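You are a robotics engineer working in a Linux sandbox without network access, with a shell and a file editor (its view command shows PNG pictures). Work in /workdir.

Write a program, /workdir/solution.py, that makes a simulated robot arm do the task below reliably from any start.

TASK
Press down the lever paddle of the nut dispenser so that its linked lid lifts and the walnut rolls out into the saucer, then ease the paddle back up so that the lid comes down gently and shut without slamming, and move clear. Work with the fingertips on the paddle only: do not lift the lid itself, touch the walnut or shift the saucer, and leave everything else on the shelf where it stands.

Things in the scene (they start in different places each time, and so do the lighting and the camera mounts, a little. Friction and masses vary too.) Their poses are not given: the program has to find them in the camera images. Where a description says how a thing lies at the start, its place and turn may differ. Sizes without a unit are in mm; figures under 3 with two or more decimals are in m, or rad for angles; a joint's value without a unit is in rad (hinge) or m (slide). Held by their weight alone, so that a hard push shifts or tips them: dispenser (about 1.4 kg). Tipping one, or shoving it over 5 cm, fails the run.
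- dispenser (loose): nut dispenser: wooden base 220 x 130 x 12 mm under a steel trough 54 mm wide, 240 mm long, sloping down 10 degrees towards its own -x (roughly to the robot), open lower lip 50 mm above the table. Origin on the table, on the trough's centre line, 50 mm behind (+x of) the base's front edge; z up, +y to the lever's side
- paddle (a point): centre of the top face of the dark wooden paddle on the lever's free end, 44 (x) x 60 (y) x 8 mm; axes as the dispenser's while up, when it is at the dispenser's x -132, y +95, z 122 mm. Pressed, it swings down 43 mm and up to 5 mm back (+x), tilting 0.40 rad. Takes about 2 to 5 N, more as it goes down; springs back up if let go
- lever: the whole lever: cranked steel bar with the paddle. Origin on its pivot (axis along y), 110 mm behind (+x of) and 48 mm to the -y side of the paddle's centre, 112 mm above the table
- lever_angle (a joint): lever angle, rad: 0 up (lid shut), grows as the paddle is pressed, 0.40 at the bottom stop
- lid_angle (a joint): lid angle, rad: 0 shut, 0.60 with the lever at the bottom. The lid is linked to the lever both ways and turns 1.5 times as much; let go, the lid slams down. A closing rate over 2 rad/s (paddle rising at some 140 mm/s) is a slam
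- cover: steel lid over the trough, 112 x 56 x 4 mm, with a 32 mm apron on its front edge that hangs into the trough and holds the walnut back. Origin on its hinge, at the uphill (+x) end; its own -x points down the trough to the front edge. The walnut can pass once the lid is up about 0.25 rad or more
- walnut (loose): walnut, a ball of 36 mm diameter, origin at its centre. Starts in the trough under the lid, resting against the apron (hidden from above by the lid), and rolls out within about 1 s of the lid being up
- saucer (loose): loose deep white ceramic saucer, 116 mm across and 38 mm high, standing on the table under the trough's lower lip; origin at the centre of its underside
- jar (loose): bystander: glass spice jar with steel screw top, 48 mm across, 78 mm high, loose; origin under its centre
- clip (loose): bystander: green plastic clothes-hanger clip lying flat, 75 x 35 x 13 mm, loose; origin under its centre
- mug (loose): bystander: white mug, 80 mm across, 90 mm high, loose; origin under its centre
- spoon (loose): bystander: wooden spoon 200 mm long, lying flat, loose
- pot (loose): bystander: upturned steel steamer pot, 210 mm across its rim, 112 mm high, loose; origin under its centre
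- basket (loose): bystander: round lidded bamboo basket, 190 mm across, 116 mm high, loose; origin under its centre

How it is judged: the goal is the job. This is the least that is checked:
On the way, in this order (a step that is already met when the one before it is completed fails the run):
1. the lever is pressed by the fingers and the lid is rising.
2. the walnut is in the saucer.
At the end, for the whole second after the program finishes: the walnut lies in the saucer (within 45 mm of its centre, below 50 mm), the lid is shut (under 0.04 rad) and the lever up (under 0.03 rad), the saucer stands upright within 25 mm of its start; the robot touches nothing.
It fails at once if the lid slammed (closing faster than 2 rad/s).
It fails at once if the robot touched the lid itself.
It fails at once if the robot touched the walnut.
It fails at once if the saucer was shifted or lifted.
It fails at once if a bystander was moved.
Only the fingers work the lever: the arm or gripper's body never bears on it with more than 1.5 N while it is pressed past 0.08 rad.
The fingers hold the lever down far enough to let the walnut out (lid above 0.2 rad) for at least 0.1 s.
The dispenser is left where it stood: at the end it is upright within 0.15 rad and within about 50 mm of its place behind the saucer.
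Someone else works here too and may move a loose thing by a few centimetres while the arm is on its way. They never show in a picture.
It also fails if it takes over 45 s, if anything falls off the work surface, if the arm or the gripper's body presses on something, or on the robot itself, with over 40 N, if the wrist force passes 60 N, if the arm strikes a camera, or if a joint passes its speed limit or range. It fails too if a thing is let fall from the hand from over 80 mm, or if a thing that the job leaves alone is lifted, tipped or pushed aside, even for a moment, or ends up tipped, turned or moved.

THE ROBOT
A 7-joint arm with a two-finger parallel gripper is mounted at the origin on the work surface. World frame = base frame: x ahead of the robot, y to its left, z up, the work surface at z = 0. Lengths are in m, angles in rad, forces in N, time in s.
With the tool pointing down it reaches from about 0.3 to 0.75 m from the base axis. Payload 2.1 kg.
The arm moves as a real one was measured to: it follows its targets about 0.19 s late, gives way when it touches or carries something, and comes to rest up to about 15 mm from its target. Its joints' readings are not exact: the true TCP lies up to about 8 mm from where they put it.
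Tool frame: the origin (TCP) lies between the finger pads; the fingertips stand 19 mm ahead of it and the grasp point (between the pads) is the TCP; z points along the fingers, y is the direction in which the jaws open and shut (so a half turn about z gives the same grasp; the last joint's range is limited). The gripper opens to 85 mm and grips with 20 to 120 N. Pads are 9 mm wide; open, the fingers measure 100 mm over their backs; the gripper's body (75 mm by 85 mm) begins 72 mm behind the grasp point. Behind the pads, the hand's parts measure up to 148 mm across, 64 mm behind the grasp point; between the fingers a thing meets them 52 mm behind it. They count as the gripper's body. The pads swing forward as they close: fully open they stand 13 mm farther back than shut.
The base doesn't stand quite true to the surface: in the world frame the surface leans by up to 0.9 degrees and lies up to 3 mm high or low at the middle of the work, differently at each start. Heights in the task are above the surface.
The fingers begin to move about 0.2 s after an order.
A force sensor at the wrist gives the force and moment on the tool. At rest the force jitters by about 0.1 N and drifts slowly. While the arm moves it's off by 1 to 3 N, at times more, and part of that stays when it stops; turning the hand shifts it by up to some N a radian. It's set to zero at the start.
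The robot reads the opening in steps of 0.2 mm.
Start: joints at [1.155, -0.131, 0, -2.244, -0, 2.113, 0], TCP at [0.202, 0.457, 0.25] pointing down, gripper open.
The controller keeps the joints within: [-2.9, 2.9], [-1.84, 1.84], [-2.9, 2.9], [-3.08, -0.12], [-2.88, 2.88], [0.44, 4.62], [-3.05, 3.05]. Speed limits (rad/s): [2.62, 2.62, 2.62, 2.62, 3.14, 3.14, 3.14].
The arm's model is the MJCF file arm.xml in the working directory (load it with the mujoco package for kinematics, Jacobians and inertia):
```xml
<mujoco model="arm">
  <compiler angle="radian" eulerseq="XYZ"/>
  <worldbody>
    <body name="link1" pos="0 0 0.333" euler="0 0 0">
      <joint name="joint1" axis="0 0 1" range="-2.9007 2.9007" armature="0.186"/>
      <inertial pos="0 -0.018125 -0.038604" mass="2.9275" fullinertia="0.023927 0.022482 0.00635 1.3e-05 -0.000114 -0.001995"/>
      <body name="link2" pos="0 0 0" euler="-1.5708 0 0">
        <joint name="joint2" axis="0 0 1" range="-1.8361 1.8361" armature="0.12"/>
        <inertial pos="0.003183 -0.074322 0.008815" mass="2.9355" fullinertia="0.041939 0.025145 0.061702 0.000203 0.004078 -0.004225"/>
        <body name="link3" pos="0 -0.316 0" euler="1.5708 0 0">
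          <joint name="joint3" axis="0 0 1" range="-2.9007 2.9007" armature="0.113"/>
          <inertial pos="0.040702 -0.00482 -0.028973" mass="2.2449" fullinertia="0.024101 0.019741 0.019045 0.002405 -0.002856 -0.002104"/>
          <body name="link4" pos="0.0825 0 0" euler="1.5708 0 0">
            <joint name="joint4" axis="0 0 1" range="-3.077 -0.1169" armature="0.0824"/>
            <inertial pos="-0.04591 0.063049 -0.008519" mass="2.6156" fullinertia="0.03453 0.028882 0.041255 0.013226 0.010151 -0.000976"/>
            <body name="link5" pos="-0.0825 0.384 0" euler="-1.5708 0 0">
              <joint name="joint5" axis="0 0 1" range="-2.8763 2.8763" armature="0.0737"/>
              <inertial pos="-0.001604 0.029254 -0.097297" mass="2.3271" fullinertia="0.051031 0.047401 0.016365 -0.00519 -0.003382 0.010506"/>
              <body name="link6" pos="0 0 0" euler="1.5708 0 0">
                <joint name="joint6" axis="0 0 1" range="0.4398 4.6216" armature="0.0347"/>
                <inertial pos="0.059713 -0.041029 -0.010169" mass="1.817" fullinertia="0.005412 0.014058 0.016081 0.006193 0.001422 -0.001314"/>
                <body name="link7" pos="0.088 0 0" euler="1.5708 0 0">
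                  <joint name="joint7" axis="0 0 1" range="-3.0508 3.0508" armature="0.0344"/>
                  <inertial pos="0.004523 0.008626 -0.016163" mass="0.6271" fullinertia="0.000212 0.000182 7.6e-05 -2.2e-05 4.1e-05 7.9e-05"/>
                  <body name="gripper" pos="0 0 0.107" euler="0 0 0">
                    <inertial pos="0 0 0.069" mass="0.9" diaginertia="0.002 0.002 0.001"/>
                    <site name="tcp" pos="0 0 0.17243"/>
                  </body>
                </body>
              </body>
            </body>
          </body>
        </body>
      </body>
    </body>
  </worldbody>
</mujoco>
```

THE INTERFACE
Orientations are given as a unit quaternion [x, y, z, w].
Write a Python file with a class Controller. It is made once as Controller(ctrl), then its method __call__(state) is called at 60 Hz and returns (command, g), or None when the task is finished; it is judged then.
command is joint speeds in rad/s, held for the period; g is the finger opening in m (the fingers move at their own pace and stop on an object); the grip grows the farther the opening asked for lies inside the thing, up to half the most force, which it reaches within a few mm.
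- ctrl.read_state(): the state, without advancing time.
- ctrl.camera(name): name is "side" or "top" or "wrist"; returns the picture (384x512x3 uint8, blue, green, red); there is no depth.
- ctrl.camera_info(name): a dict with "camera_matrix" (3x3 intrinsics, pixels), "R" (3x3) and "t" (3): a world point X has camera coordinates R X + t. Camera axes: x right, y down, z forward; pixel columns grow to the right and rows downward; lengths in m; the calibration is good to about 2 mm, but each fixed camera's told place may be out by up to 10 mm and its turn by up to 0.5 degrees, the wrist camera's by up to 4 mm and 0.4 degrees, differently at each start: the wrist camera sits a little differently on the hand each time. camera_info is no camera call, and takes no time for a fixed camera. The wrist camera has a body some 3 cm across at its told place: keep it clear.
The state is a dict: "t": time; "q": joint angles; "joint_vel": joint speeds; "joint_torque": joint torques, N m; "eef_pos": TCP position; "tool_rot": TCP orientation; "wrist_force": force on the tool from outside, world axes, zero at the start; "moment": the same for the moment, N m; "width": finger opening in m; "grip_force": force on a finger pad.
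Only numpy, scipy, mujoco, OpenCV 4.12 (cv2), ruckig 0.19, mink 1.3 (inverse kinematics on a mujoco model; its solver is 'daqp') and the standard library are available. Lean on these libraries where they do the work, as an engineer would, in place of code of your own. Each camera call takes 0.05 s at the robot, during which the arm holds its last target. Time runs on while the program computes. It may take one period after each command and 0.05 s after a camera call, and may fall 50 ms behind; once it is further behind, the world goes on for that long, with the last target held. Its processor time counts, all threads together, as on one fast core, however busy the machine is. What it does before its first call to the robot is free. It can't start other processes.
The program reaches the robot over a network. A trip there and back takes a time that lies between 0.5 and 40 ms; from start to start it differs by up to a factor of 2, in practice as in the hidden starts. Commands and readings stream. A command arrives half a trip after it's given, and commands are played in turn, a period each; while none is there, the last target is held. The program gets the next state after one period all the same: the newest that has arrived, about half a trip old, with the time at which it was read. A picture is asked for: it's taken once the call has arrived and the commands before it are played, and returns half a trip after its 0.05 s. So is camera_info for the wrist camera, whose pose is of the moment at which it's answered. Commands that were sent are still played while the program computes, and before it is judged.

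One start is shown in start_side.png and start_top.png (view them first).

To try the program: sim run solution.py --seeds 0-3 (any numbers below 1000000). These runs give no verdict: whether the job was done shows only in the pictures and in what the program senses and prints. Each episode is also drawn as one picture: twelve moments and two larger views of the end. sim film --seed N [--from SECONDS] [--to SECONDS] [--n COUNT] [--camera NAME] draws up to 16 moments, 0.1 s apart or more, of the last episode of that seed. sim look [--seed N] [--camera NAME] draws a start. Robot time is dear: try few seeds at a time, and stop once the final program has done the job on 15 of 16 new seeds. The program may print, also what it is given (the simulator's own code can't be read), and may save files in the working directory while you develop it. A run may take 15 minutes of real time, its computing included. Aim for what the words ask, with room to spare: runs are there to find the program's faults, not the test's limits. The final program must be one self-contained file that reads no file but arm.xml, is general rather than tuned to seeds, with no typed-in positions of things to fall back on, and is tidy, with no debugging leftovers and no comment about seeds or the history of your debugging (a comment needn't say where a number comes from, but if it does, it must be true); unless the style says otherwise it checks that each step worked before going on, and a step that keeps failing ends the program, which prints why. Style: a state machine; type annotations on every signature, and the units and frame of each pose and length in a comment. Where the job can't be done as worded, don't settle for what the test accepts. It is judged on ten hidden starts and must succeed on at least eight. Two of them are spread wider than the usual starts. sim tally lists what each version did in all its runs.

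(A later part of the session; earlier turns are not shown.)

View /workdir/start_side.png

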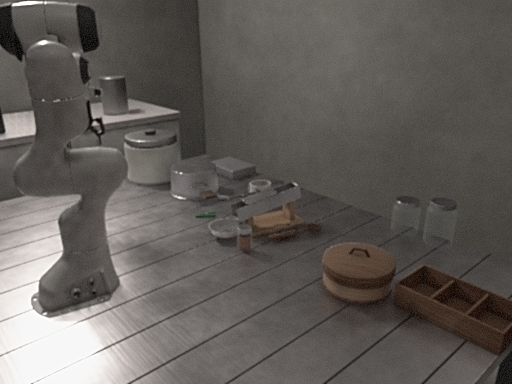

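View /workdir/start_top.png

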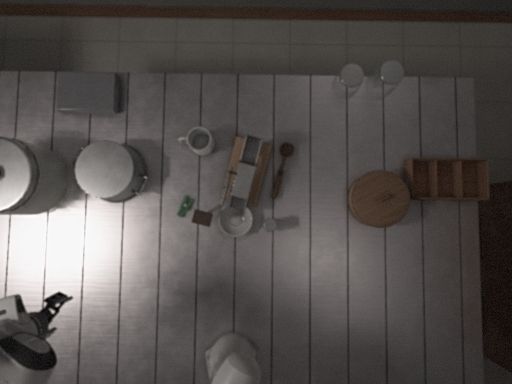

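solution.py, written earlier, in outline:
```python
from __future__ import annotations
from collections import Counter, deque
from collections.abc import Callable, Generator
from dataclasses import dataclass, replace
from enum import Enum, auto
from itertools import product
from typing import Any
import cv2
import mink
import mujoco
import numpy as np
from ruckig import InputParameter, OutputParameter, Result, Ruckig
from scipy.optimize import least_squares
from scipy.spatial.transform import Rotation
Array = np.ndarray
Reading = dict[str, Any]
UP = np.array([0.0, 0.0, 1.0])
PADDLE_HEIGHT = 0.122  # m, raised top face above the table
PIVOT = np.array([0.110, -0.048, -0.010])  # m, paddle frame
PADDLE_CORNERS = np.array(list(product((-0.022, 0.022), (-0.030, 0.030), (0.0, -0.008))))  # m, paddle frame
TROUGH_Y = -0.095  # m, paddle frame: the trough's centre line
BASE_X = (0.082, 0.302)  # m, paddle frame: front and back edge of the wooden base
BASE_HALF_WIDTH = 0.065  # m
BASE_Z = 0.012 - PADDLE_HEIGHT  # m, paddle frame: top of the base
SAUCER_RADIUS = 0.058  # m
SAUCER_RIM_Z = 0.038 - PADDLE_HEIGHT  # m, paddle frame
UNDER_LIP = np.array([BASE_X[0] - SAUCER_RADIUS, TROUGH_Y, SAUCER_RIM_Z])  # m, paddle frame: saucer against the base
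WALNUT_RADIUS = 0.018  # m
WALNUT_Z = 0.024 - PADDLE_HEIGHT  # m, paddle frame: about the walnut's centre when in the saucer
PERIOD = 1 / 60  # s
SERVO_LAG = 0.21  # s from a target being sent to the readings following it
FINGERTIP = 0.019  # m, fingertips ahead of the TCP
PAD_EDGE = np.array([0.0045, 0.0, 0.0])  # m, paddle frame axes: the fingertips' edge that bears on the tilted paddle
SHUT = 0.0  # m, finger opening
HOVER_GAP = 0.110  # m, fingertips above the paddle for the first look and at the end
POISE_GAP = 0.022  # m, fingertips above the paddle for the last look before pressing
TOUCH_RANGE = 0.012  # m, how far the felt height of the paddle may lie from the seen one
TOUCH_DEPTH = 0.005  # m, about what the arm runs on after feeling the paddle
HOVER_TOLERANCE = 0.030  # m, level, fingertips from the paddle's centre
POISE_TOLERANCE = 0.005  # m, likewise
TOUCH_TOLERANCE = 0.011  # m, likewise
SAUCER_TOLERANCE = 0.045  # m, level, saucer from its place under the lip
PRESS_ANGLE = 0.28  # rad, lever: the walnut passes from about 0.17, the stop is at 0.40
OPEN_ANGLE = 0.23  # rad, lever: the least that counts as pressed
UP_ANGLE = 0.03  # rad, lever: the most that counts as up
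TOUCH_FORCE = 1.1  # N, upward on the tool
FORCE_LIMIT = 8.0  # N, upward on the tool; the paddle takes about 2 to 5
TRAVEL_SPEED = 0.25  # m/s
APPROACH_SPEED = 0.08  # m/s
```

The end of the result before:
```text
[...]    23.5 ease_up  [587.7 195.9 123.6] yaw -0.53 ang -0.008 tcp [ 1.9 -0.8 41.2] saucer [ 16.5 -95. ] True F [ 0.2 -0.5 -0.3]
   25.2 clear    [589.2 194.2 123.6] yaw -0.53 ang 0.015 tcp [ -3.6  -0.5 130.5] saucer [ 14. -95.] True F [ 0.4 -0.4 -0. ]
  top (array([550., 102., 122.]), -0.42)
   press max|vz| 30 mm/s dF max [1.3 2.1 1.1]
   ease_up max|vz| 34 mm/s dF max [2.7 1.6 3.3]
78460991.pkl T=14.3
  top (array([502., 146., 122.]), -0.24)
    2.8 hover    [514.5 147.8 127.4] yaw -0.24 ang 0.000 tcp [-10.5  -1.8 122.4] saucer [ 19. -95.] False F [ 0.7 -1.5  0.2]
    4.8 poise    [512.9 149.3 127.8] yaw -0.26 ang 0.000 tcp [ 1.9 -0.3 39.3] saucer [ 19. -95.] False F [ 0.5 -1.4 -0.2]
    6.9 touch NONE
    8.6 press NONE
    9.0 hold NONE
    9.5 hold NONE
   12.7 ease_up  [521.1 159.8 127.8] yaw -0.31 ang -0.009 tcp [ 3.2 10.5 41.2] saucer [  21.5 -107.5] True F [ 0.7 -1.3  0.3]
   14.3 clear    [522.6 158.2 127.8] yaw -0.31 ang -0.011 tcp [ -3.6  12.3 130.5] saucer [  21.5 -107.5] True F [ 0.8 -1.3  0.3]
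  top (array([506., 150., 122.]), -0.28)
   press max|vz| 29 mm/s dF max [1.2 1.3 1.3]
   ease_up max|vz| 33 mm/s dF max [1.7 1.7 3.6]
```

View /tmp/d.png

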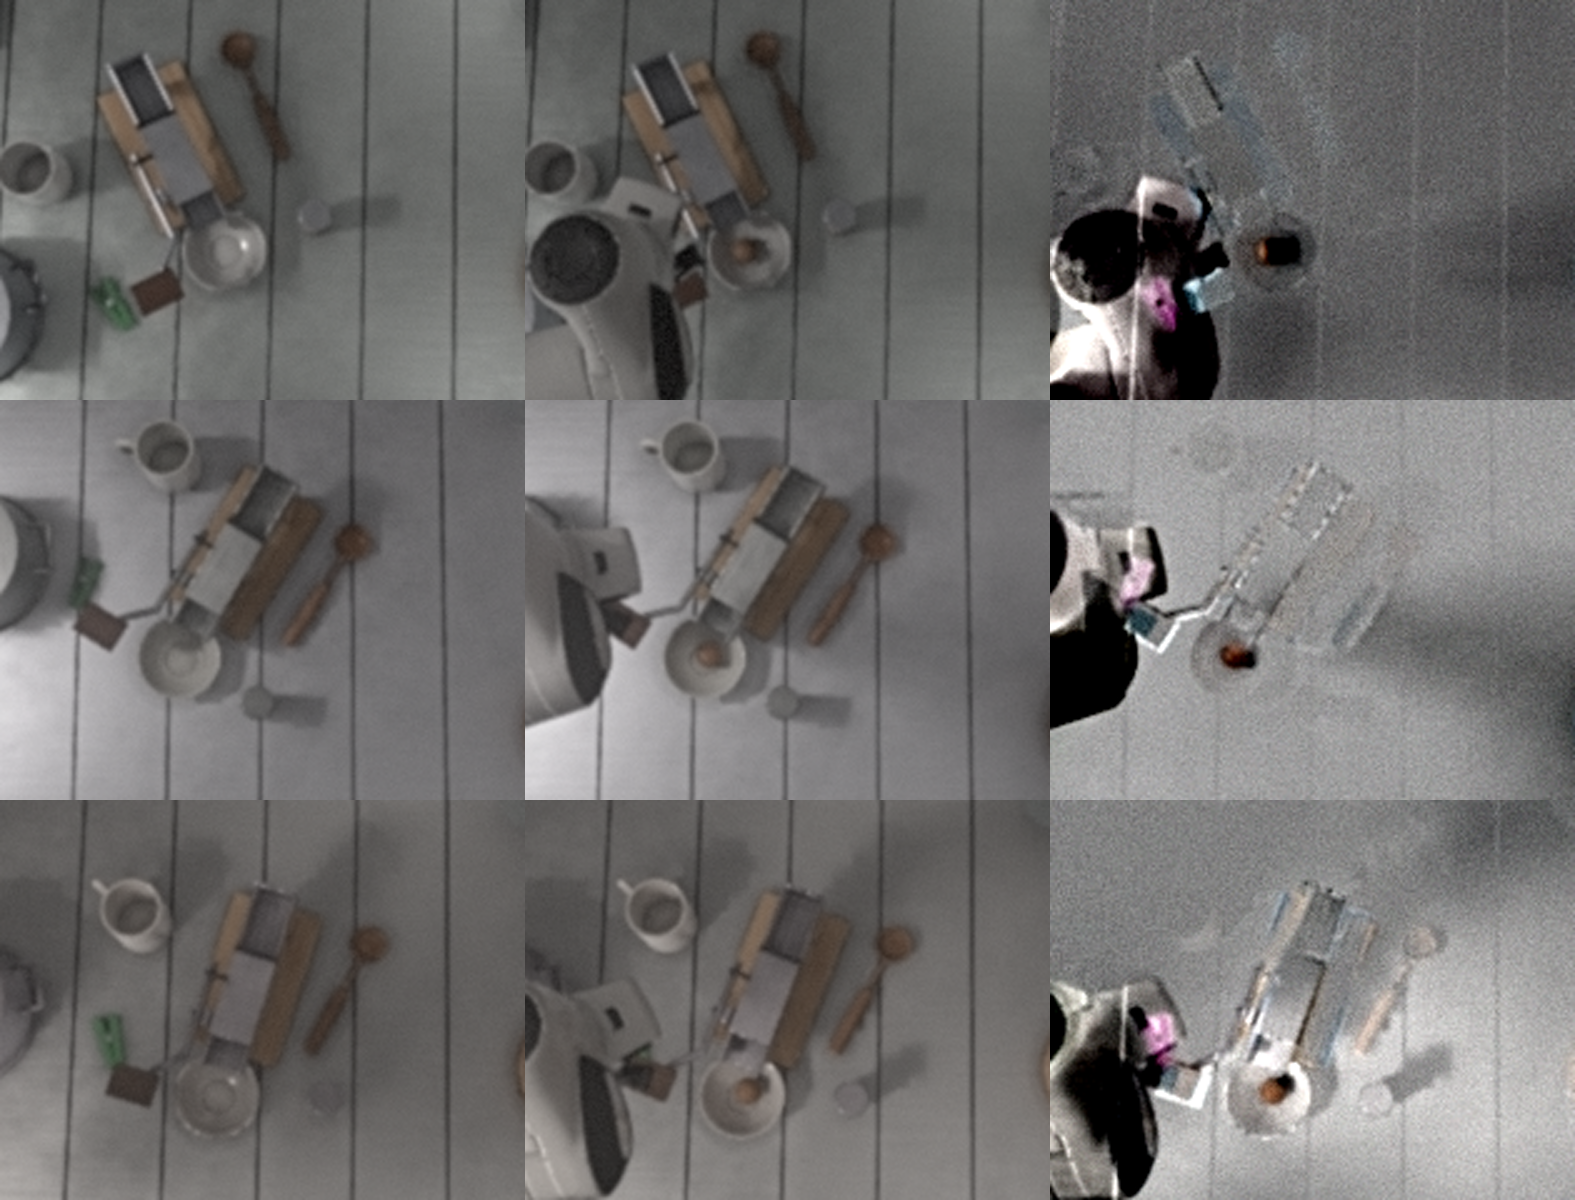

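```bash
cd /workdir; cat > dev/ser.py <<'E'
import sys,glob,pickle; sys.path.insert(0,'.')
from solution import *
np.set_printoptions(precision=1,suppress=True,linewidth=200,floatmode='fixed',sign=' ')
for k in sys.argv[1:]:
    log,pics=pickle.load(open(sorted(glob.glob('dev/run_*.pkl'))[int(k)],'rb'))
    pp=[p for p in pics if p[1]=='press'][0]; c,yaw=pp[5]; R=turn('z',yaw)
    F0=np.mean([l[1]['wrist_force'] for l in log if l[0]=='poise'][-10:],0)
    L=[l for l in log if l[0] in('touch','press','hold','ease_up') and l[1]['t']>pp[4]['t']-3.5]
    for i in range(0,len(L)-6,10):
        cur,st,pl,tr=L[i]; F=np.mean([l[1]['wrist_force'] for l in L[i:i+6]],0)
        print('%-7s %.2f'%(cur,st['t']),'plan',(pl-c)@R*1e3,'tcp',(st['eef_pos']-c)@R*1e3,'trim',tr@R*1e3,'F',(F-F0)@R,'tilt',np.degrees(Rotation.from_quat(st['tool_rot']).as_matrix()[:,2]@R)[:2],'dq',(st['q']-L[0][1]['q'])*1e3)
E
python dev/ser.py -2 -3
python - <<'E'
import pickle,glob,numpy as np
np.set_printoptions(precision=1,suppress=True,linewidth=200,floatmode='fixed',sign=' ')
log,pics=pickle.load(open(sorted(glob.glob('/workdir/dev/exp_*.pkl'))[-1],'rb'))
for i in range(180,len(log)-12,30): print('%.1f'%log[i][0]['t'],(log[i][3]-log[i+12][0]['q'])*1e3,'v',(log[i][3]-log[i-1][3])*6e4)
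E
```

```text
touch   16.07 plan [ 1.1 -0.9 40.5] tcp [ 1.2 -0.2 39.8] trim [ 1.6  1.5 -0.4] F [-0.1  0.1 -0.1] tilt [-0.4 -0.5] dq [ 0.0  0.0  0.0  0.0  0.0  0.0  0.0]
touch   16.23 plan [ 1.0 -0.8 39.3] tcp [ 1.2 -0.2 39.9] trim [ 1.6  1.5 -0.4] F [-0.1  0.1  0.0] tilt [-0.4 -0.5] dq [-0.0  0.0 -0.0  0.0  0.0  0.1 -0.0]
touch   16.40 plan [ 0.9 -0.7 35.5] tcp [ 1.2 -0.2 39.7] trim [ 1.6  1.5 -0.4] F [-0.1 -0.1  0.2] tilt [-0.4 -0.5] dq [-0.0  0.0  0.0 -0.5  0.0  1.2 -0.0]
touch   16.57 plan [ 0.8 -0.6 31.3] tcp [ 1.1 -0.3 37.6] trim [ 1.6  1.5 -0.5] F [ 0.1  0.1  0.1] tilt [-0.4 -0.4] dq [ 0.0  1.7 -0.0 -4.1  0.0  7.1 -0.0]
touch   16.73 plan [ 0.6 -0.5 27.2] tcp [ 0.9 -0.5 33.3] trim [ 1.6  1.5 -0.6] F [-0.1 -0.1  0.2] tilt [-0.4 -0.4] dq [ 0.0  6.9 -0.0 -8.4  0.0 16.3 -0.0]
touch   16.90 plan [ 0.5 -0.4 23.0] tcp [ 0.9 -0.5 28.5] trim [ 1.6  1.5 -0.7] F [-0.3 -0.1 -0.1] tilt [-0.4 -0.5] dq [  0.0  13.5  -0.0 -12.0   0.0  26.1  -0.0]
touch   17.07 plan [ 0.4 -0.3 18.8] tcp [ 0.9 -0.5 24.1] trim [ 1.6  1.5 -0.7] F [-0.5 -0.2  0.9] tilt [-0.4 -0.5] dq [  0.0  19.7  -0.0 -15.1   0.0  35.3  -0.0]
touch   17.23 plan [ 0.3 -0.3 14.8] tcp [ 0.9 -0.5 21.6] trim [ 1.6  1.5 -0.8] F [-1.3  0.1  2.2] tilt [-0.4 -0.5] dq [  0.0  23.0   0.0 -17.2   0.0  40.8  -0.0]
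touch   17.40 plan [ 0.2 -0.2 13.2] tcp [ 0.7 -0.5 19.9] trim [ 1.6  1.5 -1.7] F [-1.5  0.0  2.3] tilt [-0.4 -0.4] dq [  0.0  24.3   0.2 -20.2   0.0  46.4  -0.0]
touch   17.57 plan [ 0.1 -0.1 15.1] tcp [ 0.6 -0.5 17.2] trim [ 1.6  1.5 -2.9] F [-1.2  0.1  1.7] tilt [-0.4 -0.4] dq [ -0.0  27.9   0.4 -22.7   0.0  52.7  -0.0]
touch   17.73 plan [ 0.0 -0.0 17.1] tcp [ 0.5 -0.4 16.1] trim [ 1.6  1.5 -3.6] F [-1.2  0.2  2.2] tilt [-0.4 -0.4] dq [  0.0  29.7   0.5 -22.9   0.0  54.3  -0.0]
press   17.96 plan [ 0.0 -0.0 17.3] tcp [ 0.5 -0.4 16.1] trim [ 1.6  1.5 -3.6] F [-1.1  0.1  2.2] tilt [-0.4 -0.4] dq [  0.0  29.7   0.5 -22.9  -0.0  54.3  -0.0]
press   18.12 plan [ 0.2 -0.0 15.8] tcp [ 0.5 -0.4 16.1] trim [ 1.6  1.5 -3.5] F [-1.1  0.1  2.2] tilt [-0.4 -0.4] dq [  0.0  29.7   0.5 -22.9   0.0  54.3   0.0]
press   18.29 plan [ 0.4 -0.0 11.9] tcp [ 0.5 -0.4 16.1] trim [ 1.6  1.5 -3.4] F [-1.2  0.0  2.4] tilt [-0.4 -0.4] dq [  0.0  29.7   0.5 -22.9   0.0  54.3  -0.0]
press   18.46 plan [ 0.6 -0.0  7.7] tcp [ 0.5 -0.4 14.9] trim [ 1.6  1.5 -3.6] F [-1.3  0.2  2.5] tilt [-0.4 -0.4] dq [ -0.0  31.2   0.5 -24.1   0.0  57.3  -0.0]
press   18.62 plan [ 0.7  0.0  3.6] tcp [ 0.5 -0.4 11.1] trim [ 1.6  1.5 -4.2] F [-1.1  0.1  2.6] tilt [-0.4 -0.4] dq [  0.0  36.7   0.6 -26.7   0.0  65.6  -0.0]
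press   18.79 plan [ 0.9  0.0 -0.6] tcp [ 0.6 -0.2  6.2] trim [ 1.6  1.5 -4.7] F [-0.7 -0.3  2.5] tilt [-0.4 -0.4] dq [  0.0  44.5   0.6 -29.0   0.0  75.8  -0.0]
press   18.96 plan [ 1.1  0.0 -4.7] tcp [ 0.9  0.0  1.5] trim [ 1.6  1.5 -4.9] F [ 0.2 -0.7  2.7] tilt [-0.4 -0.4] dq [ -0.0  52.3   0.5 -30.8  -0.0  85.7  -0.0]
press   19.12 plan [ 1.3  0.0 -7.1] tcp [ 1.4  0.1 -2.7] trim [ 1.6  1.5 -5.1] F [ 0.3 -1.0  2.9] tilt [-0.3 -0.3] dq [ -0.3  59.3   0.2 -32.1  -0.0  94.6  -0.0]
press   19.29 plan [ 1.3 -0.0 -7.2] tcp [ 1.9  0.1 -5.7] trim [ 1.6  1.5 -5.3] F [ 0.1 -0.8  2.9] tilt [-0.3 -0.3] dq [ -0.6  64.8   0.0 -32.6   0.0 101.0  -0.0]
press   19.46 plan [ 1.3 -0.0 -7.2] tcp [ 2.1  0.1 -6.8] trim [ 1.6  1.5 -5.3] F [ 0.3 -0.9  3.1] tilt [-0.3 -0.3] dq [ -0.8  66.8  -0.0 -32.6   0.0 103.0  -0.0]
hold    19.69 plan [ 1.3 -0.0 -7.2] tcp [ 2.1  0.1 -6.8] trim [ 1.6  1.5 -5.3] F [ 0.1 -1.0  3.2] tilt [-0.3 -0.3] dq [ -0.8  66.8   0.0 -32.6   0.0 103.0   0.0]
hold    19.86 plan [ 1.3 -0.0 -7.2] tcp [ 2.1  0.1 -6.8] trim [ 1.6  1.5 -5.3] F [ 0.2 -0.9  3.1] tilt [-0.3 -0.3] dq [ -0.8  66.8   0.0 -32.6   0.0 103.0  -0.0]
hold    20.09 plan [ 1.3 -0.0 -7.2] tcp [ 2.2  0.1 -6.8] trim [ 1.6  1.5 -5.3] F [ 0.1 -1.0  3.1] tilt [-0.3 -0.3] dq [ -0.8  66.8  -0.0 -32.6   0.0 103.1  -0.0]
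hold    20.26 plan [ 1.3 -0.0 -7.2] tcp [ 2.1  0.1 -6.8] trim [ 1.6  1.5 -5.3] F [ 0.1 -1.0  3.1] tilt [-0.3 -0.3] dq [ -0.8  66.8   0.0 -32.6  -0.0 103.0  -0.0]
hold    20.43 plan [ 1.3 -0.0 -7.2] tcp [ 2.2  0.1 -6.8] trim [ 1.6  1.5 -5.3] F [ 0.1 -1.0  3.1] tilt [-0.3 -0.3] dq [ -0.8  66.8  -0.0 -32.6   0.0 103.0  -0.0]
ease_up 20.66 plan [ 1.3  0.0 -6.5] tcp [ 2.1  0.1 -6.8] trim [ 1.6  1.5 -5.3] F [ 0.1 -1.0  3.0] tilt [-0.3 -0.3] dq [ -0.8  66.8  -0.0 -32.6   0.0 103.0  -0.0]
ease_up 20.82 plan [ 1.2  0.0 -3.5] tcp [ 2.1  0.1 -6.8] trim [ 1.6  1.5 -5.3] F [ 0.2 -1.0  3.1] tilt [-0.3 -0.3] dq [ -0.8  66.8  -0.0 -32.6  -0.0 103.1  -0.0]
ease_up 20.99 plan [ 1.1  0.0 -0.2] tcp [ 2.1  0.1 -6.8] trim [ 1.6  1.5 -5.1] F [ 0.1 -1.0  3.1] tilt [-0.3 -0.3] dq [ -0.8  66.8  -0.0 -32.6  -0.0 103.0  -0.0]
ease_up 21.16 plan [ 1.0  0.0  3.1] tcp [ 2.2  0.2 -6.7] trim [ 1.6  1.5 -3.8] F [-0.6 -1.2  2.8] tilt [-0.3 -0.3] dq [ -0.8  66.7  -0.0 -32.6   0.0 103.1  -0.0]
ease_up 21.32 plan [ 0.9  0.0  6.5] tcp [ 2.5  0.6 -5.2] trim [ 1.6  1.5 -1.7] F [-1.8 -0.8  2.0] tilt [-0.2 -0.2] dq [ -0.8  64.2   0.1 -32.6   0.0 103.1  -0.0]
ease_up 21.49 plan [ 0.9  0.0  9.8] tcp [ 2.9  1.9 -1.5] trim [ 1.6  1.5  0.6] F [-2.3 -0.5  2.0] tilt [ 0.0  0.1] dq [ -0.8  58.3   0.9 -32.6  -0.0 103.0  -0.0]
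ease_up 21.66 plan [  0.8   0.0  13.1] tcp [ 2.8  2.5  3.7] trim [ 1.6  1.5  2.5] F [-1.8 -0.3  2.0] tilt [ 0.1  0.2] dq [ -0.8  49.2   1.7 -32.6   0.0  97.8  -0.0]
ease_up 21.82 plan [  0.7   0.0  16.5] tcp [ 2.4  2.4  9.2] trim [ 1.6  1.5  3.7] F [-1.6 -0.2  2.0] tilt [ 0.2  0.3] dq [ -0.8  39.0   2.0 -32.6   0.0  89.1  -0.0]
ease_up 21.99 plan [ 0.6 -0.0 19.8] tcp [  2.3   2.3  14.2] trim [ 1.6  1.5  4.2] F [-1.4 -0.5  2.4] tilt [ 0.3  0.4] dq [ -0.8  30.1   2.0 -32.1   0.0  81.3  -0.0]
ease_up 22.16 plan [ 0.5 -0.0 23.1] tcp [  2.3   2.3  18.4] trim [ 1.6  1.5  4.3] F [-0.0 -1.1  1.7] tilt [ 0.3  0.4] dq [ -0.8  23.6   2.1 -30.4   0.0  73.9  -0.0]
ease_up 22.32 plan [ 0.4 -0.0 26.5] tcp [  2.5   2.3  21.7] trim [ 1.6  1.5  4.3] F [ 0.2 -1.4  1.7] tilt [ 0.3  0.4] dq [ -0.8  18.9   1.8 -28.2  -0.0  67.4  -0.0]
ease_up 22.49 plan [ 0.3 -0.0 29.8] tcp [  2.9   2.6  24.2] trim [ 1.6  1.5  4.4] F [-0.1  0.1 -0.2] tilt [ 0.4  0.5] dq [ -0.8  16.0   1.6 -25.7  -0.0  63.4  -0.0]
ease_up 22.66 plan [ 0.3 -0.0 33.1] tcp [  3.2   3.0  25.3] trim [ 1.6  1.5  5.2] F [ 0.2 -0.1 -0.3] tilt [ 0.4  0.5] dq [ -0.8  15.8   1.6 -22.7   0.0  60.1  -0.0]
ease_up 22.82 plan [ 0.2 -0.0 36.5] tcp [  3.5   3.2  28.2] trim [ 1.6  1.5  6.3] F [ 0.1  0.1  0.0] tilt [ 0.3  0.4] dq [ -0.8  13.1   1.6 -18.5   0.0  52.7  -0.0]
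ease_up 22.99 plan [ 0.1 -0.0 39.7] tcp [  3.6   3.4  32.8] trim [ 1.6  1.5  7.3] F [ 0.1  0.0  0.1] tilt [ 0.3  0.5] dq [ -0.8   7.2   1.6 -14.3   0.0  42.8  -0.0]
ease_up 23.16 plan [ 0.0 -0.0 41.0] tcp [  3.6   3.4  37.6] trim [ 1.6  1.5  7.8] F [ 0.3  0.3  0.1] tilt [ 0.4  0.5] dq [ -0.8   0.5   1.6 -10.8   0.0  33.0  -0.0]
ease_up 23.32 plan [  0.0   0.0  41.0] tcp [  3.6   3.3  40.7] trim [ 1.6  1.5  7.9] F [-0.1  0.1  0.1] tilt [ 0.4  0.5] dq [-0.8 -4.2  1.7 -9.2  0.0 27.3 -0.0]
touch   12.39 plan [ 0.2 -0.0 41.4] tcp [-2.0  0.0 41.5] trim [ 4.3  2.3  0.3] F [ 0.1 -0.0  0.1] tilt [-0.5  0.1] dq [ 0.0  0.0  0.0  0.0  0.0  0.0  0.0]
touch   12.56 plan [ 0.1 -0.0 38.7] tcp [-1.9  0.0 41.4] trim [ 4.3  2.3  0.3] F [ 0.1  0.0  0.2] tilt [-0.4  0.1] dq [-0.0  0.4 -0.0  0.0  0.0  0.5  0.0]
touch   12.72 plan [ 0.1 -0.0 34.6] tcp [-1.5 -0.1 40.2] trim [ 4.3  2.3  0.3] F [ 0.3 -0.0  0.3] tilt [-0.4  0.1] dq [-0.0  3.4  0.0  0.0  0.0  4.1 -0.0]
touch   12.89 plan [ 0.1 -0.0 30.4] tcp [-0.7 -0.3 36.9] trim [ 4.3  2.3  0.1] F [ 0.5 -0.0 -0.1] tilt [-0.4  0.1] dq [  0.0  11.1   0.0   0.0   0.0  11.7   0.0]
touch   13.06 plan [ 0.1 -0.0 26.2] tcp [ 0.1 -0.5 32.6] trim [ 4.3  2.3 -0.2] F [ 0.5 -0.1 -0.1] tilt [-0.5  0.1] dq [-0.0 21.2  0.0  0.0 -0.0 21.1  0.0]
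touch   13.22 plan [ 0.1 -0.0 22.1] tcp [ 1.0 -0.7 28.2] trim [ 4.3  2.3 -0.4] F [ 0.4  0.2 -0.0] tilt [-0.5  0.1] dq [-0.0 31.5  0.0  0.0  0.0 30.7 -0.0]
touch   13.39 plan [ 0.1 -0.0 17.9] tcp [ 1.8 -0.8 24.1] trim [ 4.3  2.3 -0.5] F [-0.2  0.2  0.8] tilt [-0.5  0.1] dq [ 0.0 41.1  0.0 -0.2  0.0 40.3  0.0]
touch   13.56 plan [ 0.0 -0.0 13.8] tcp [ 1.9 -0.9 20.5] trim [ 4.3  2.3 -0.7] F [-0.6 -0.0  2.5] tilt [-0.6  0.1] dq [-0.0 48.2  0.0 -1.6  0.0 48.0  0.0]
touch   13.72 plan [ 0.0 -0.0 11.8] tcp [ 1.7 -0.8 18.4] trim [ 4.3  2.3 -1.5] F [-0.7  0.3  2.5] tilt [-0.5  0.1] dq [-0.0 51.2  0.0 -4.5  0.0 54.6  0.0]
touch   13.89 plan [ 0.0 -0.0 13.6] tcp [ 1.6 -0.8 15.7] trim [ 4.3  2.3 -2.6] F [-0.5  0.3  2.2] tilt [-0.5  0.1] dq [-0.0 55.5  0.0 -7.2 -0.0 62.0  0.0]
touch   14.06 plan [ 0.0 -0.0 16.1] tcp [ 1.6 -0.8 14.7] trim [ 4.3  2.3 -3.3] F [-0.7  0.3  2.2] tilt [-0.5  0.1] dq [-0.0 57.7  0.0 -7.5  0.0 64.0  0.0]
press   14.22 plan [  0.0   0.0  16.6] tcp [ 1.5 -0.8 14.7] trim [ 4.3  2.3 -3.3] F [-0.6  0.2  2.3] tilt [-0.5  0.1] dq [ 0.0 57.7  0.0 -7.5  0.0 64.0  0.0]
press   14.46 plan [  0.2   0.0  15.7] tcp [ 1.6 -0.8 14.7] trim [ 4.3  2.3 -3.0] F [-0.5  0.3  2.3] tilt [-0.5  0.1] dq [-0.0 57.7  0.0 -7.5  0.0 64.0  0.0]
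press   14.62 plan [  0.3   0.0  12.0] tcp [ 1.6 -0.8 14.7] trim [ 4.3  2.3 -2.6] F [-0.7  0.2  2.3] tilt [-0.5  0.1] dq [-0.0 57.7  0.0 -7.5  0.0 64.0  0.0]
press   14.79 plan [ 0.5  0.0  7.8] tcp [ 1.5 -0.8 14.4] trim [ 4.3  2.3 -2.6] F [-1.0  0.5  2.2] tilt [-0.5  0.1] dq [ 0.0 58.2  0.0 -7.7  0.0 64.8  0.0]
press   14.96 plan [ 0.7 -0.0  3.7] tcp [ 1.5 -0.8 11.7] trim [ 4.3  2.3 -3.3] F [-1.1  0.3  3.1] tilt [-0.5  0.1] dq [  0.0  62.8   0.0 -10.0  -0.0  72.0  -0.0]
press   15.12 plan [ 0.9 -0.0 -0.5] tcp [ 1.6 -0.7  7.1] trim [ 4.3  2.3 -4.0] F [-0.7  0.4  2.3] tilt [-0.5  0.1] dq [  0.2  71.7   0.0 -12.7   0.0  83.7  -0.0]
press   15.29 plan [ 1.1 -0.0 -4.7] tcp [ 2.0 -0.7  2.1] trim [ 4.3  2.3 -4.5] F [-0.6  0.7  2.6] tilt [-0.5  0.1] dq [  0.4  82.1   0.0 -14.8  -0.0  96.3   0.0]
press   15.46 plan [ 1.2 -0.0 -7.6] tcp [ 2.5 -0.6 -2.6] trim [ 4.3  2.3 -4.7] F [-0.6  0.6  3.3] tilt [-0.5  0.1] dq [  0.7  92.2  -0.0 -16.1   0.0 108.3  -0.0]
press   15.62 plan [ 1.3 -0.0 -8.0] tcp [ 3.1 -0.6 -6.2] trim [ 4.3  2.3 -4.9] F [-0.3  0.4  2.9] tilt [-0.4  0.1] dq [  1.0 100.6   0.0 -16.6   0.0 117.7   0.0]
press   15.79 plan [ 1.3 -0.0 -8.0] tcp [ 3.4 -0.6 -7.9] trim [ 4.3  2.3 -4.9] F [-0.6  0.3  2.7] tilt [-0.4  0.1] dq [  1.2 104.5   0.0 -16.6  -0.0 121.7   0.0]
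hold    16.02 plan [ 1.3 -0.0 -8.0] tcp [ 3.4 -0.6 -8.0] trim [ 4.3  2.3 -4.9] F [-0.6  0.5  3.0] tilt [-0.4  0.1] dq [  1.2 104.7   0.0 -16.6   0.0 122.0  -0.0]
hold    16.19 plan [ 1.3 -0.0 -8.0] tcp [ 3.4 -0.6 -8.0] trim [ 4.3  2.3 -4.9] F [-0.6  0.4  2.9] tilt [-0.4  0.1] dq [  1.2 104.7   0.0 -16.6  -0.0 122.0   0.0]
hold    16.43 plan [ 1.3 -0.0 -8.0] tcp [ 3.4 -0.6 -8.0] trim [ 4.3  2.3 -4.9] F [-0.5  0.4  2.9] tilt [-0.4  0.1] dq [  1.2 104.7   0.0 -16.6   0.0 122.0   0.0]
hold    16.59 plan [ 1.3 -0.0 -8.0] tcp [ 3.4 -0.6 -8.0] trim [ 4.3  2.3 -4.9] F [-0.7  0.4  2.9] tilt [-0.4  0.1] dq [  1.2 104.7  -0.0 -16.6   0.0 122.0   0.0]
hold    16.76 plan [ 1.3 -0.0 -8.0] tcp [ 3.4 -0.6 -8.0] trim [ 4.3  2.3 -4.9] F [-0.7  0.5  2.9] tilt [-0.4  0.1] dq [  1.2 104.7   0.0 -16.6   0.0 122.0   0.0]
ease_up 16.99 plan [ 1.3 -0.0 -7.6] tcp [ 3.4 -0.6 -8.0] trim [ 4.3  2.3 -4.9] F [-0.6  0.4  2.9] tilt [-0.4  0.1] dq [  1.2 104.7   0.0 -16.6  -0.0 122.0  -0.0]
ease_up 17.16 plan [ 1.2 -0.0 -4.9] tcp [ 3.4 -0.6 -8.0] trim [ 4.3  2.3 -4.9] F [-0.6  0.5  3.0] tilt [-0.4  0.1] dq [  1.2 104.7   0.0 -16.6   0.0 122.0  -0.0]
ease_up 17.32 plan [ 1.1 -0.0 -1.6] tcp [ 3.4 -0.6 -8.0] trim [ 4.3  2.3 -4.7] F [-0.6  0.3  2.9] tilt [-0.4  0.1] dq [  1.2 104.7  -0.0 -16.6   0.0 122.0   0.0]
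ease_up 17.49 plan [ 1.0 -0.0  1.7] tcp [ 3.5 -0.6 -7.9] trim [ 4.3  2.3 -3.6] F [-1.6  0.5  2.6] tilt [-0.4  0.1] dq [  1.2 104.6   0.0 -16.6   0.0 122.0   0.0]
ease_up 17.66 plan [ 1.0 -0.0  5.1] tcp [ 3.7 -0.6 -7.1] trim [ 4.3  2.3 -1.4] F [-2.9  1.2  2.2] tilt [-0.3  0.1] dq [  1.2 103.0   0.0 -16.6   0.0 121.5   0.0]
ease_up 17.82 plan [ 0.9 -0.0  8.4] tcp [ 3.4 -0.5 -4.6] trim [ 4.3  2.3  1.3] F [-3.0  1.2  1.5] tilt [-0.3  0.1] dq [  1.3  97.0   0.0 -16.6   0.0 115.6   0.0]
ease_up 17.99 plan [ 0.8 -0.0 11.7] tcp [ 2.8 -0.4  0.8] trim [ 4.3  2.3  3.7] F [-2.6  0.7  2.0] tilt [-0.3  0.1] dq [  1.2  84.4  -0.0 -16.6  -0.0 103.9  -0.0]
ease_up 18.16 plan [ 0.7 -0.0 15.1] tcp [ 2.3 -0.3  7.3] trim [ 4.3  2.3  5.2] F [-2.6  0.1  2.1] tilt [-0.2  0.0] dq [  1.2  69.6   0.0 -16.6   0.0  91.3   0.0]
ease_up 18.32 plan [  0.6   0.0  18.4] tcp [ 2.1 -0.3 13.0] trim [ 4.3  2.3  5.8] F [-2.3  0.1  2.1] tilt [-0.0  0.0] dq [  1.2  56.7  -0.0 -16.6  -0.0  81.3  -0.0]
ease_up 18.49 plan [  0.5   0.0  21.7] tcp [ 2.2 -0.3 17.5] trim [ 4.3  2.3  5.8] F [-2.2 -0.1  2.3] tilt [ 0.1 -0.0] dq [  1.2  47.1   0.0 -15.8  -0.0  73.4   0.0]
ease_up 18.66 plan [  0.5   0.0  25.1] tcp [ 2.4 -0.3 21.0] trim [ 4.3  2.3  5.8] F [-1.3 -0.0  1.2] tilt [ 0.2 -0.0] dq [  1.2  40.5   0.0 -13.8   0.0  65.8   0.0]
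ease_up 18.82 plan [  0.4   0.0  28.4] tcp [ 3.9 -0.7 23.9] trim [ 4.3  2.3  5.8] F [ 0.3  0.2 -0.0] tilt [ 0.4 -0.1] dq [  1.3  37.4   0.0 -10.0   0.0  62.9   0.0]
ease_up 18.99 plan [  0.3   0.0  31.7] tcp [ 5.5 -1.1 25.7] trim [ 4.3  2.3  6.0] F [-0.0  0.1  0.0] tilt [ 0.5 -0.1] dq [ 1.3 37.1  0.0 -5.4  0.0 60.3 -0.0]
ease_up 19.16 plan [  0.2   0.0  35.1] tcp [ 6.0 -1.2 28.4] trim [ 4.3  2.3  6.6] F [ 0.1  0.3 -0.1] tilt [ 0.5 -0.1] dq [ 1.3 33.9  0.0 -1.3  0.0 52.8  0.0]
ease_up 19.32 plan [  0.1   0.0  38.4] tcp [ 6.2 -1.2 32.2] trim [ 4.3  2.3  7.2] F [ 0.6 -0.1  0.1] tilt [ 0.5 -0.1] dq [ 1.2 27.6  0.0  2.2  0.0 42.8 -0.0]
ease_up 19.49 plan [  0.0   0.0  40.8] tcp [ 6.2 -1.2 36.5] trim [ 4.3  2.3  7.5] F [ 0.5  0.1 -0.1] tilt [ 0.5 -0.1] dq [ 1.3 20.1  0.0  5.4 -0.0 32.5 -0.0]
ease_up 19.66 plan [ 0.0 -0.0 41.0] tcp [ 6.1 -1.2 39.9] trim [ 4.3  2.3  7.6] F [ 0.2  0.5  0.4] tilt [ 0.6 -0.1] dq [ 1.3 13.7  0.0  7.6  0.0 24.5 -0.0]
3.1 [ -6.5   8.5   9.1  25.3  -0.0 -30.2  17.2] v [  5.0  -2.6   0.0  19.9  -0.0 -22.4   5.0]
3.6 [ -4.1   7.3   7.9  25.0  -0.0 -30.9  18.0] v [  4.1  -2.3  -0.0   8.6   0.0 -10.9   4.1]
4.1 [ -2.9   6.2   7.0  23.9   0.0 -30.6  18.2] v [ 1.3 -2.1 -0.0 -0.9  0.0 -1.2  1.3]
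4.6 [ -2.5   5.3   6.7  23.3  -0.0 -30.6  18.2] v [ 0.5 -1.6 -0.0 -0.8  0.0 -0.8  0.5]
5.2 [-2.4  5.1  6.7  2.1 -0.0  3.4 18.1] v [  0.2  61.5  -0.0 -95.6  -0.0 157.1   0.2]
5.7 [-2.3 -1.2  6.7 -6.5 -0.0 16.3 18.1] v [  0.3  86.5  -0.0 -70.4  -0.0 156.9   0.3]
6.2 [-2.1 -3.5  6.6 -6.8 -0.0 15.3 18.2] v [ 0.4  1.0 -0.0  1.4 -0.0 -0.3  0.4]
6.7 [-1.9 -5.1  6.5 -6.1 -0.0 12.5 18.2] v [ 0.1 -4.0 -0.0  0.6  0.0 -4.5  0.1]
7.2 [-1.9 -7.1  6.5 -5.9 -0.0 10.2 18.2] v [ 0.0 -4.0 -0.0  0.6  0.0 -4.5  0.0]
7.7 [-1.9  0.8  6.5 -7.5 -0.0 17.5 18.1] v [  0.1  56.7   0.0 -45.4  -0.0 102.1   0.1]
8.2 [-1.9 -0.6  6.5 -5.9 -0.0 16.6 18.2] v [  0.1  41.9  -0.0 -16.6  -0.0  58.5   0.1]
8.7 [-1.8 -3.6  6.4 -4.9 -0.0 12.7 18.2] v [ 0.2 -4.6 -0.0  2.6  0.0 -7.2  0.2]
9.2 [-1.8 -5.9  6.4 -3.7 -0.0  9.1 18.2] v [ 0.0 -4.7 -0.0  2.4  0.0 -7.1  0.0]
9.8 [-1.8 -3.5  6.4 -5.2 -0.0 12.6 18.2] v [ -0.0  32.3   0.0 -18.1  -0.0  50.4  -0.0]
10.3 [-1.8  1.2  6.3 -5.9 -0.0 17.3 18.1] v [  0.0  52.7   0.0 -25.2  -0.0  78.0   0.0]
10.8 [-2.0  9.3  5.6 -5.3 -0.0 23.9 17.5] v [ -1.2  51.3  -0.0 -14.6  -0.0  65.9  -1.2]
11.3 [-2.8  6.9  5.5 -5.3 -0.0 22.5 16.7] v [-1.6  0.1  0.0  1.3  0.0 -1.2 -1.6]
11.8 [-3.6  6.5  5.5 -4.7 -0.0 21.3 15.9] v [-1.5 -0.9  0.0  1.0  0.0 -1.9 -1.5]
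12.4 [-4.3  8.8  5.5 -4.9 -0.0 23.6 15.2] v [ -1.6  37.8   0.0 -11.5  -0.0  49.3  -1.6]
12.9 [-4.1  9.8  5.6 -6.0 -0.0 22.2 14.4] v [ -0.9  49.4   0.0 -16.8  -0.0  66.1  -0.9]
13.4 [ -2.7   5.5   5.5 -11.1  -0.0  19.6  14.9] v [  2.4  -9.6   0.0 -16.5   0.0   6.9   2.4]
13.9 [ -1.4  -0.4   5.5 -16.9  -0.0  17.4  16.1] v [  2.5 -13.0  -0.0 -16.2   0.0   3.3   2.5]
14.4 [ -0.2  -7.4   5.6 -23.0  -0.0  14.9  17.4] v [  2.5 -15.2   0.0 -15.8   0.0   0.6   2.5]
14.9 [  1.1 -15.3   5.5 -29.4  -0.0  12.6  18.6] v [  2.6 -16.2   0.0 -15.0   0.0  -1.2   2.6]
15.6 [  2.4 -18.9   5.4 -33.0  -0.0  10.1  19.9] v [  2.5 -23.1  -0.0 -10.6   0.0 -12.5   2.5]
16.1 [  3.3 -22.1   4.2 -23.2  -0.0 -12.1  20.0] v [  0.8 -51.3  -0.0   4.0   0.0 -55.3   0.8]
16.6 [  3.0 -19.8   3.2 -15.4  -0.0 -20.7  19.2] v [ -2.0 -41.3  -0.0  17.2   0.0 -58.5  -2.0]
17.1 [  1.7 -14.7   3.2  -5.0  -0.0 -30.6  17.9] v [ -2.8 -29.4  -0.0  23.4   0.0 -52.9  -2.8]
17.6 [  0.2 -11.9   3.1   3.5  -0.0 -33.3  16.5] v [ -2.8 -27.7   0.0  27.2   0.0 -54.9  -2.8]
18.1 [ -1.2 -12.8   3.1  11.0  -0.0 -33.7  15.1] v [ -2.9 -10.4   0.0  54.6   0.0 -65.0  -2.9]
18.6 [ -2.7  -8.3   3.1  12.6  -0.0 -31.6  13.6] v [-2.9  6.8  0.0  6.0 -0.0  0.8 -2.9]
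19.2 [ -4.1 -12.2   3.1  11.4  -0.0 -32.5  12.2] v [  -2.9  -59.3    0.0   46.5    0.0 -105.9   -2.9]
19.7 [ -4.5 -15.8   3.1   8.6  -0.0 -33.2  10.8] v [  -2.0 -131.8    0.0  123.6    0.0 -255.4   -2.0]
20.2 [ -4.6  -6.7   3.1  13.0  -0.0 -31.2  10.3] v [ -0.5 -28.7   0.0  47.1   0.0 -75.9  -0.5]
20.7 [ -4.6  -4.6   3.1  12.2  -0.0 -27.4  10.2] v [-0.1  5.8 -0.0 -0.6 -0.0  6.4 -0.1]
```

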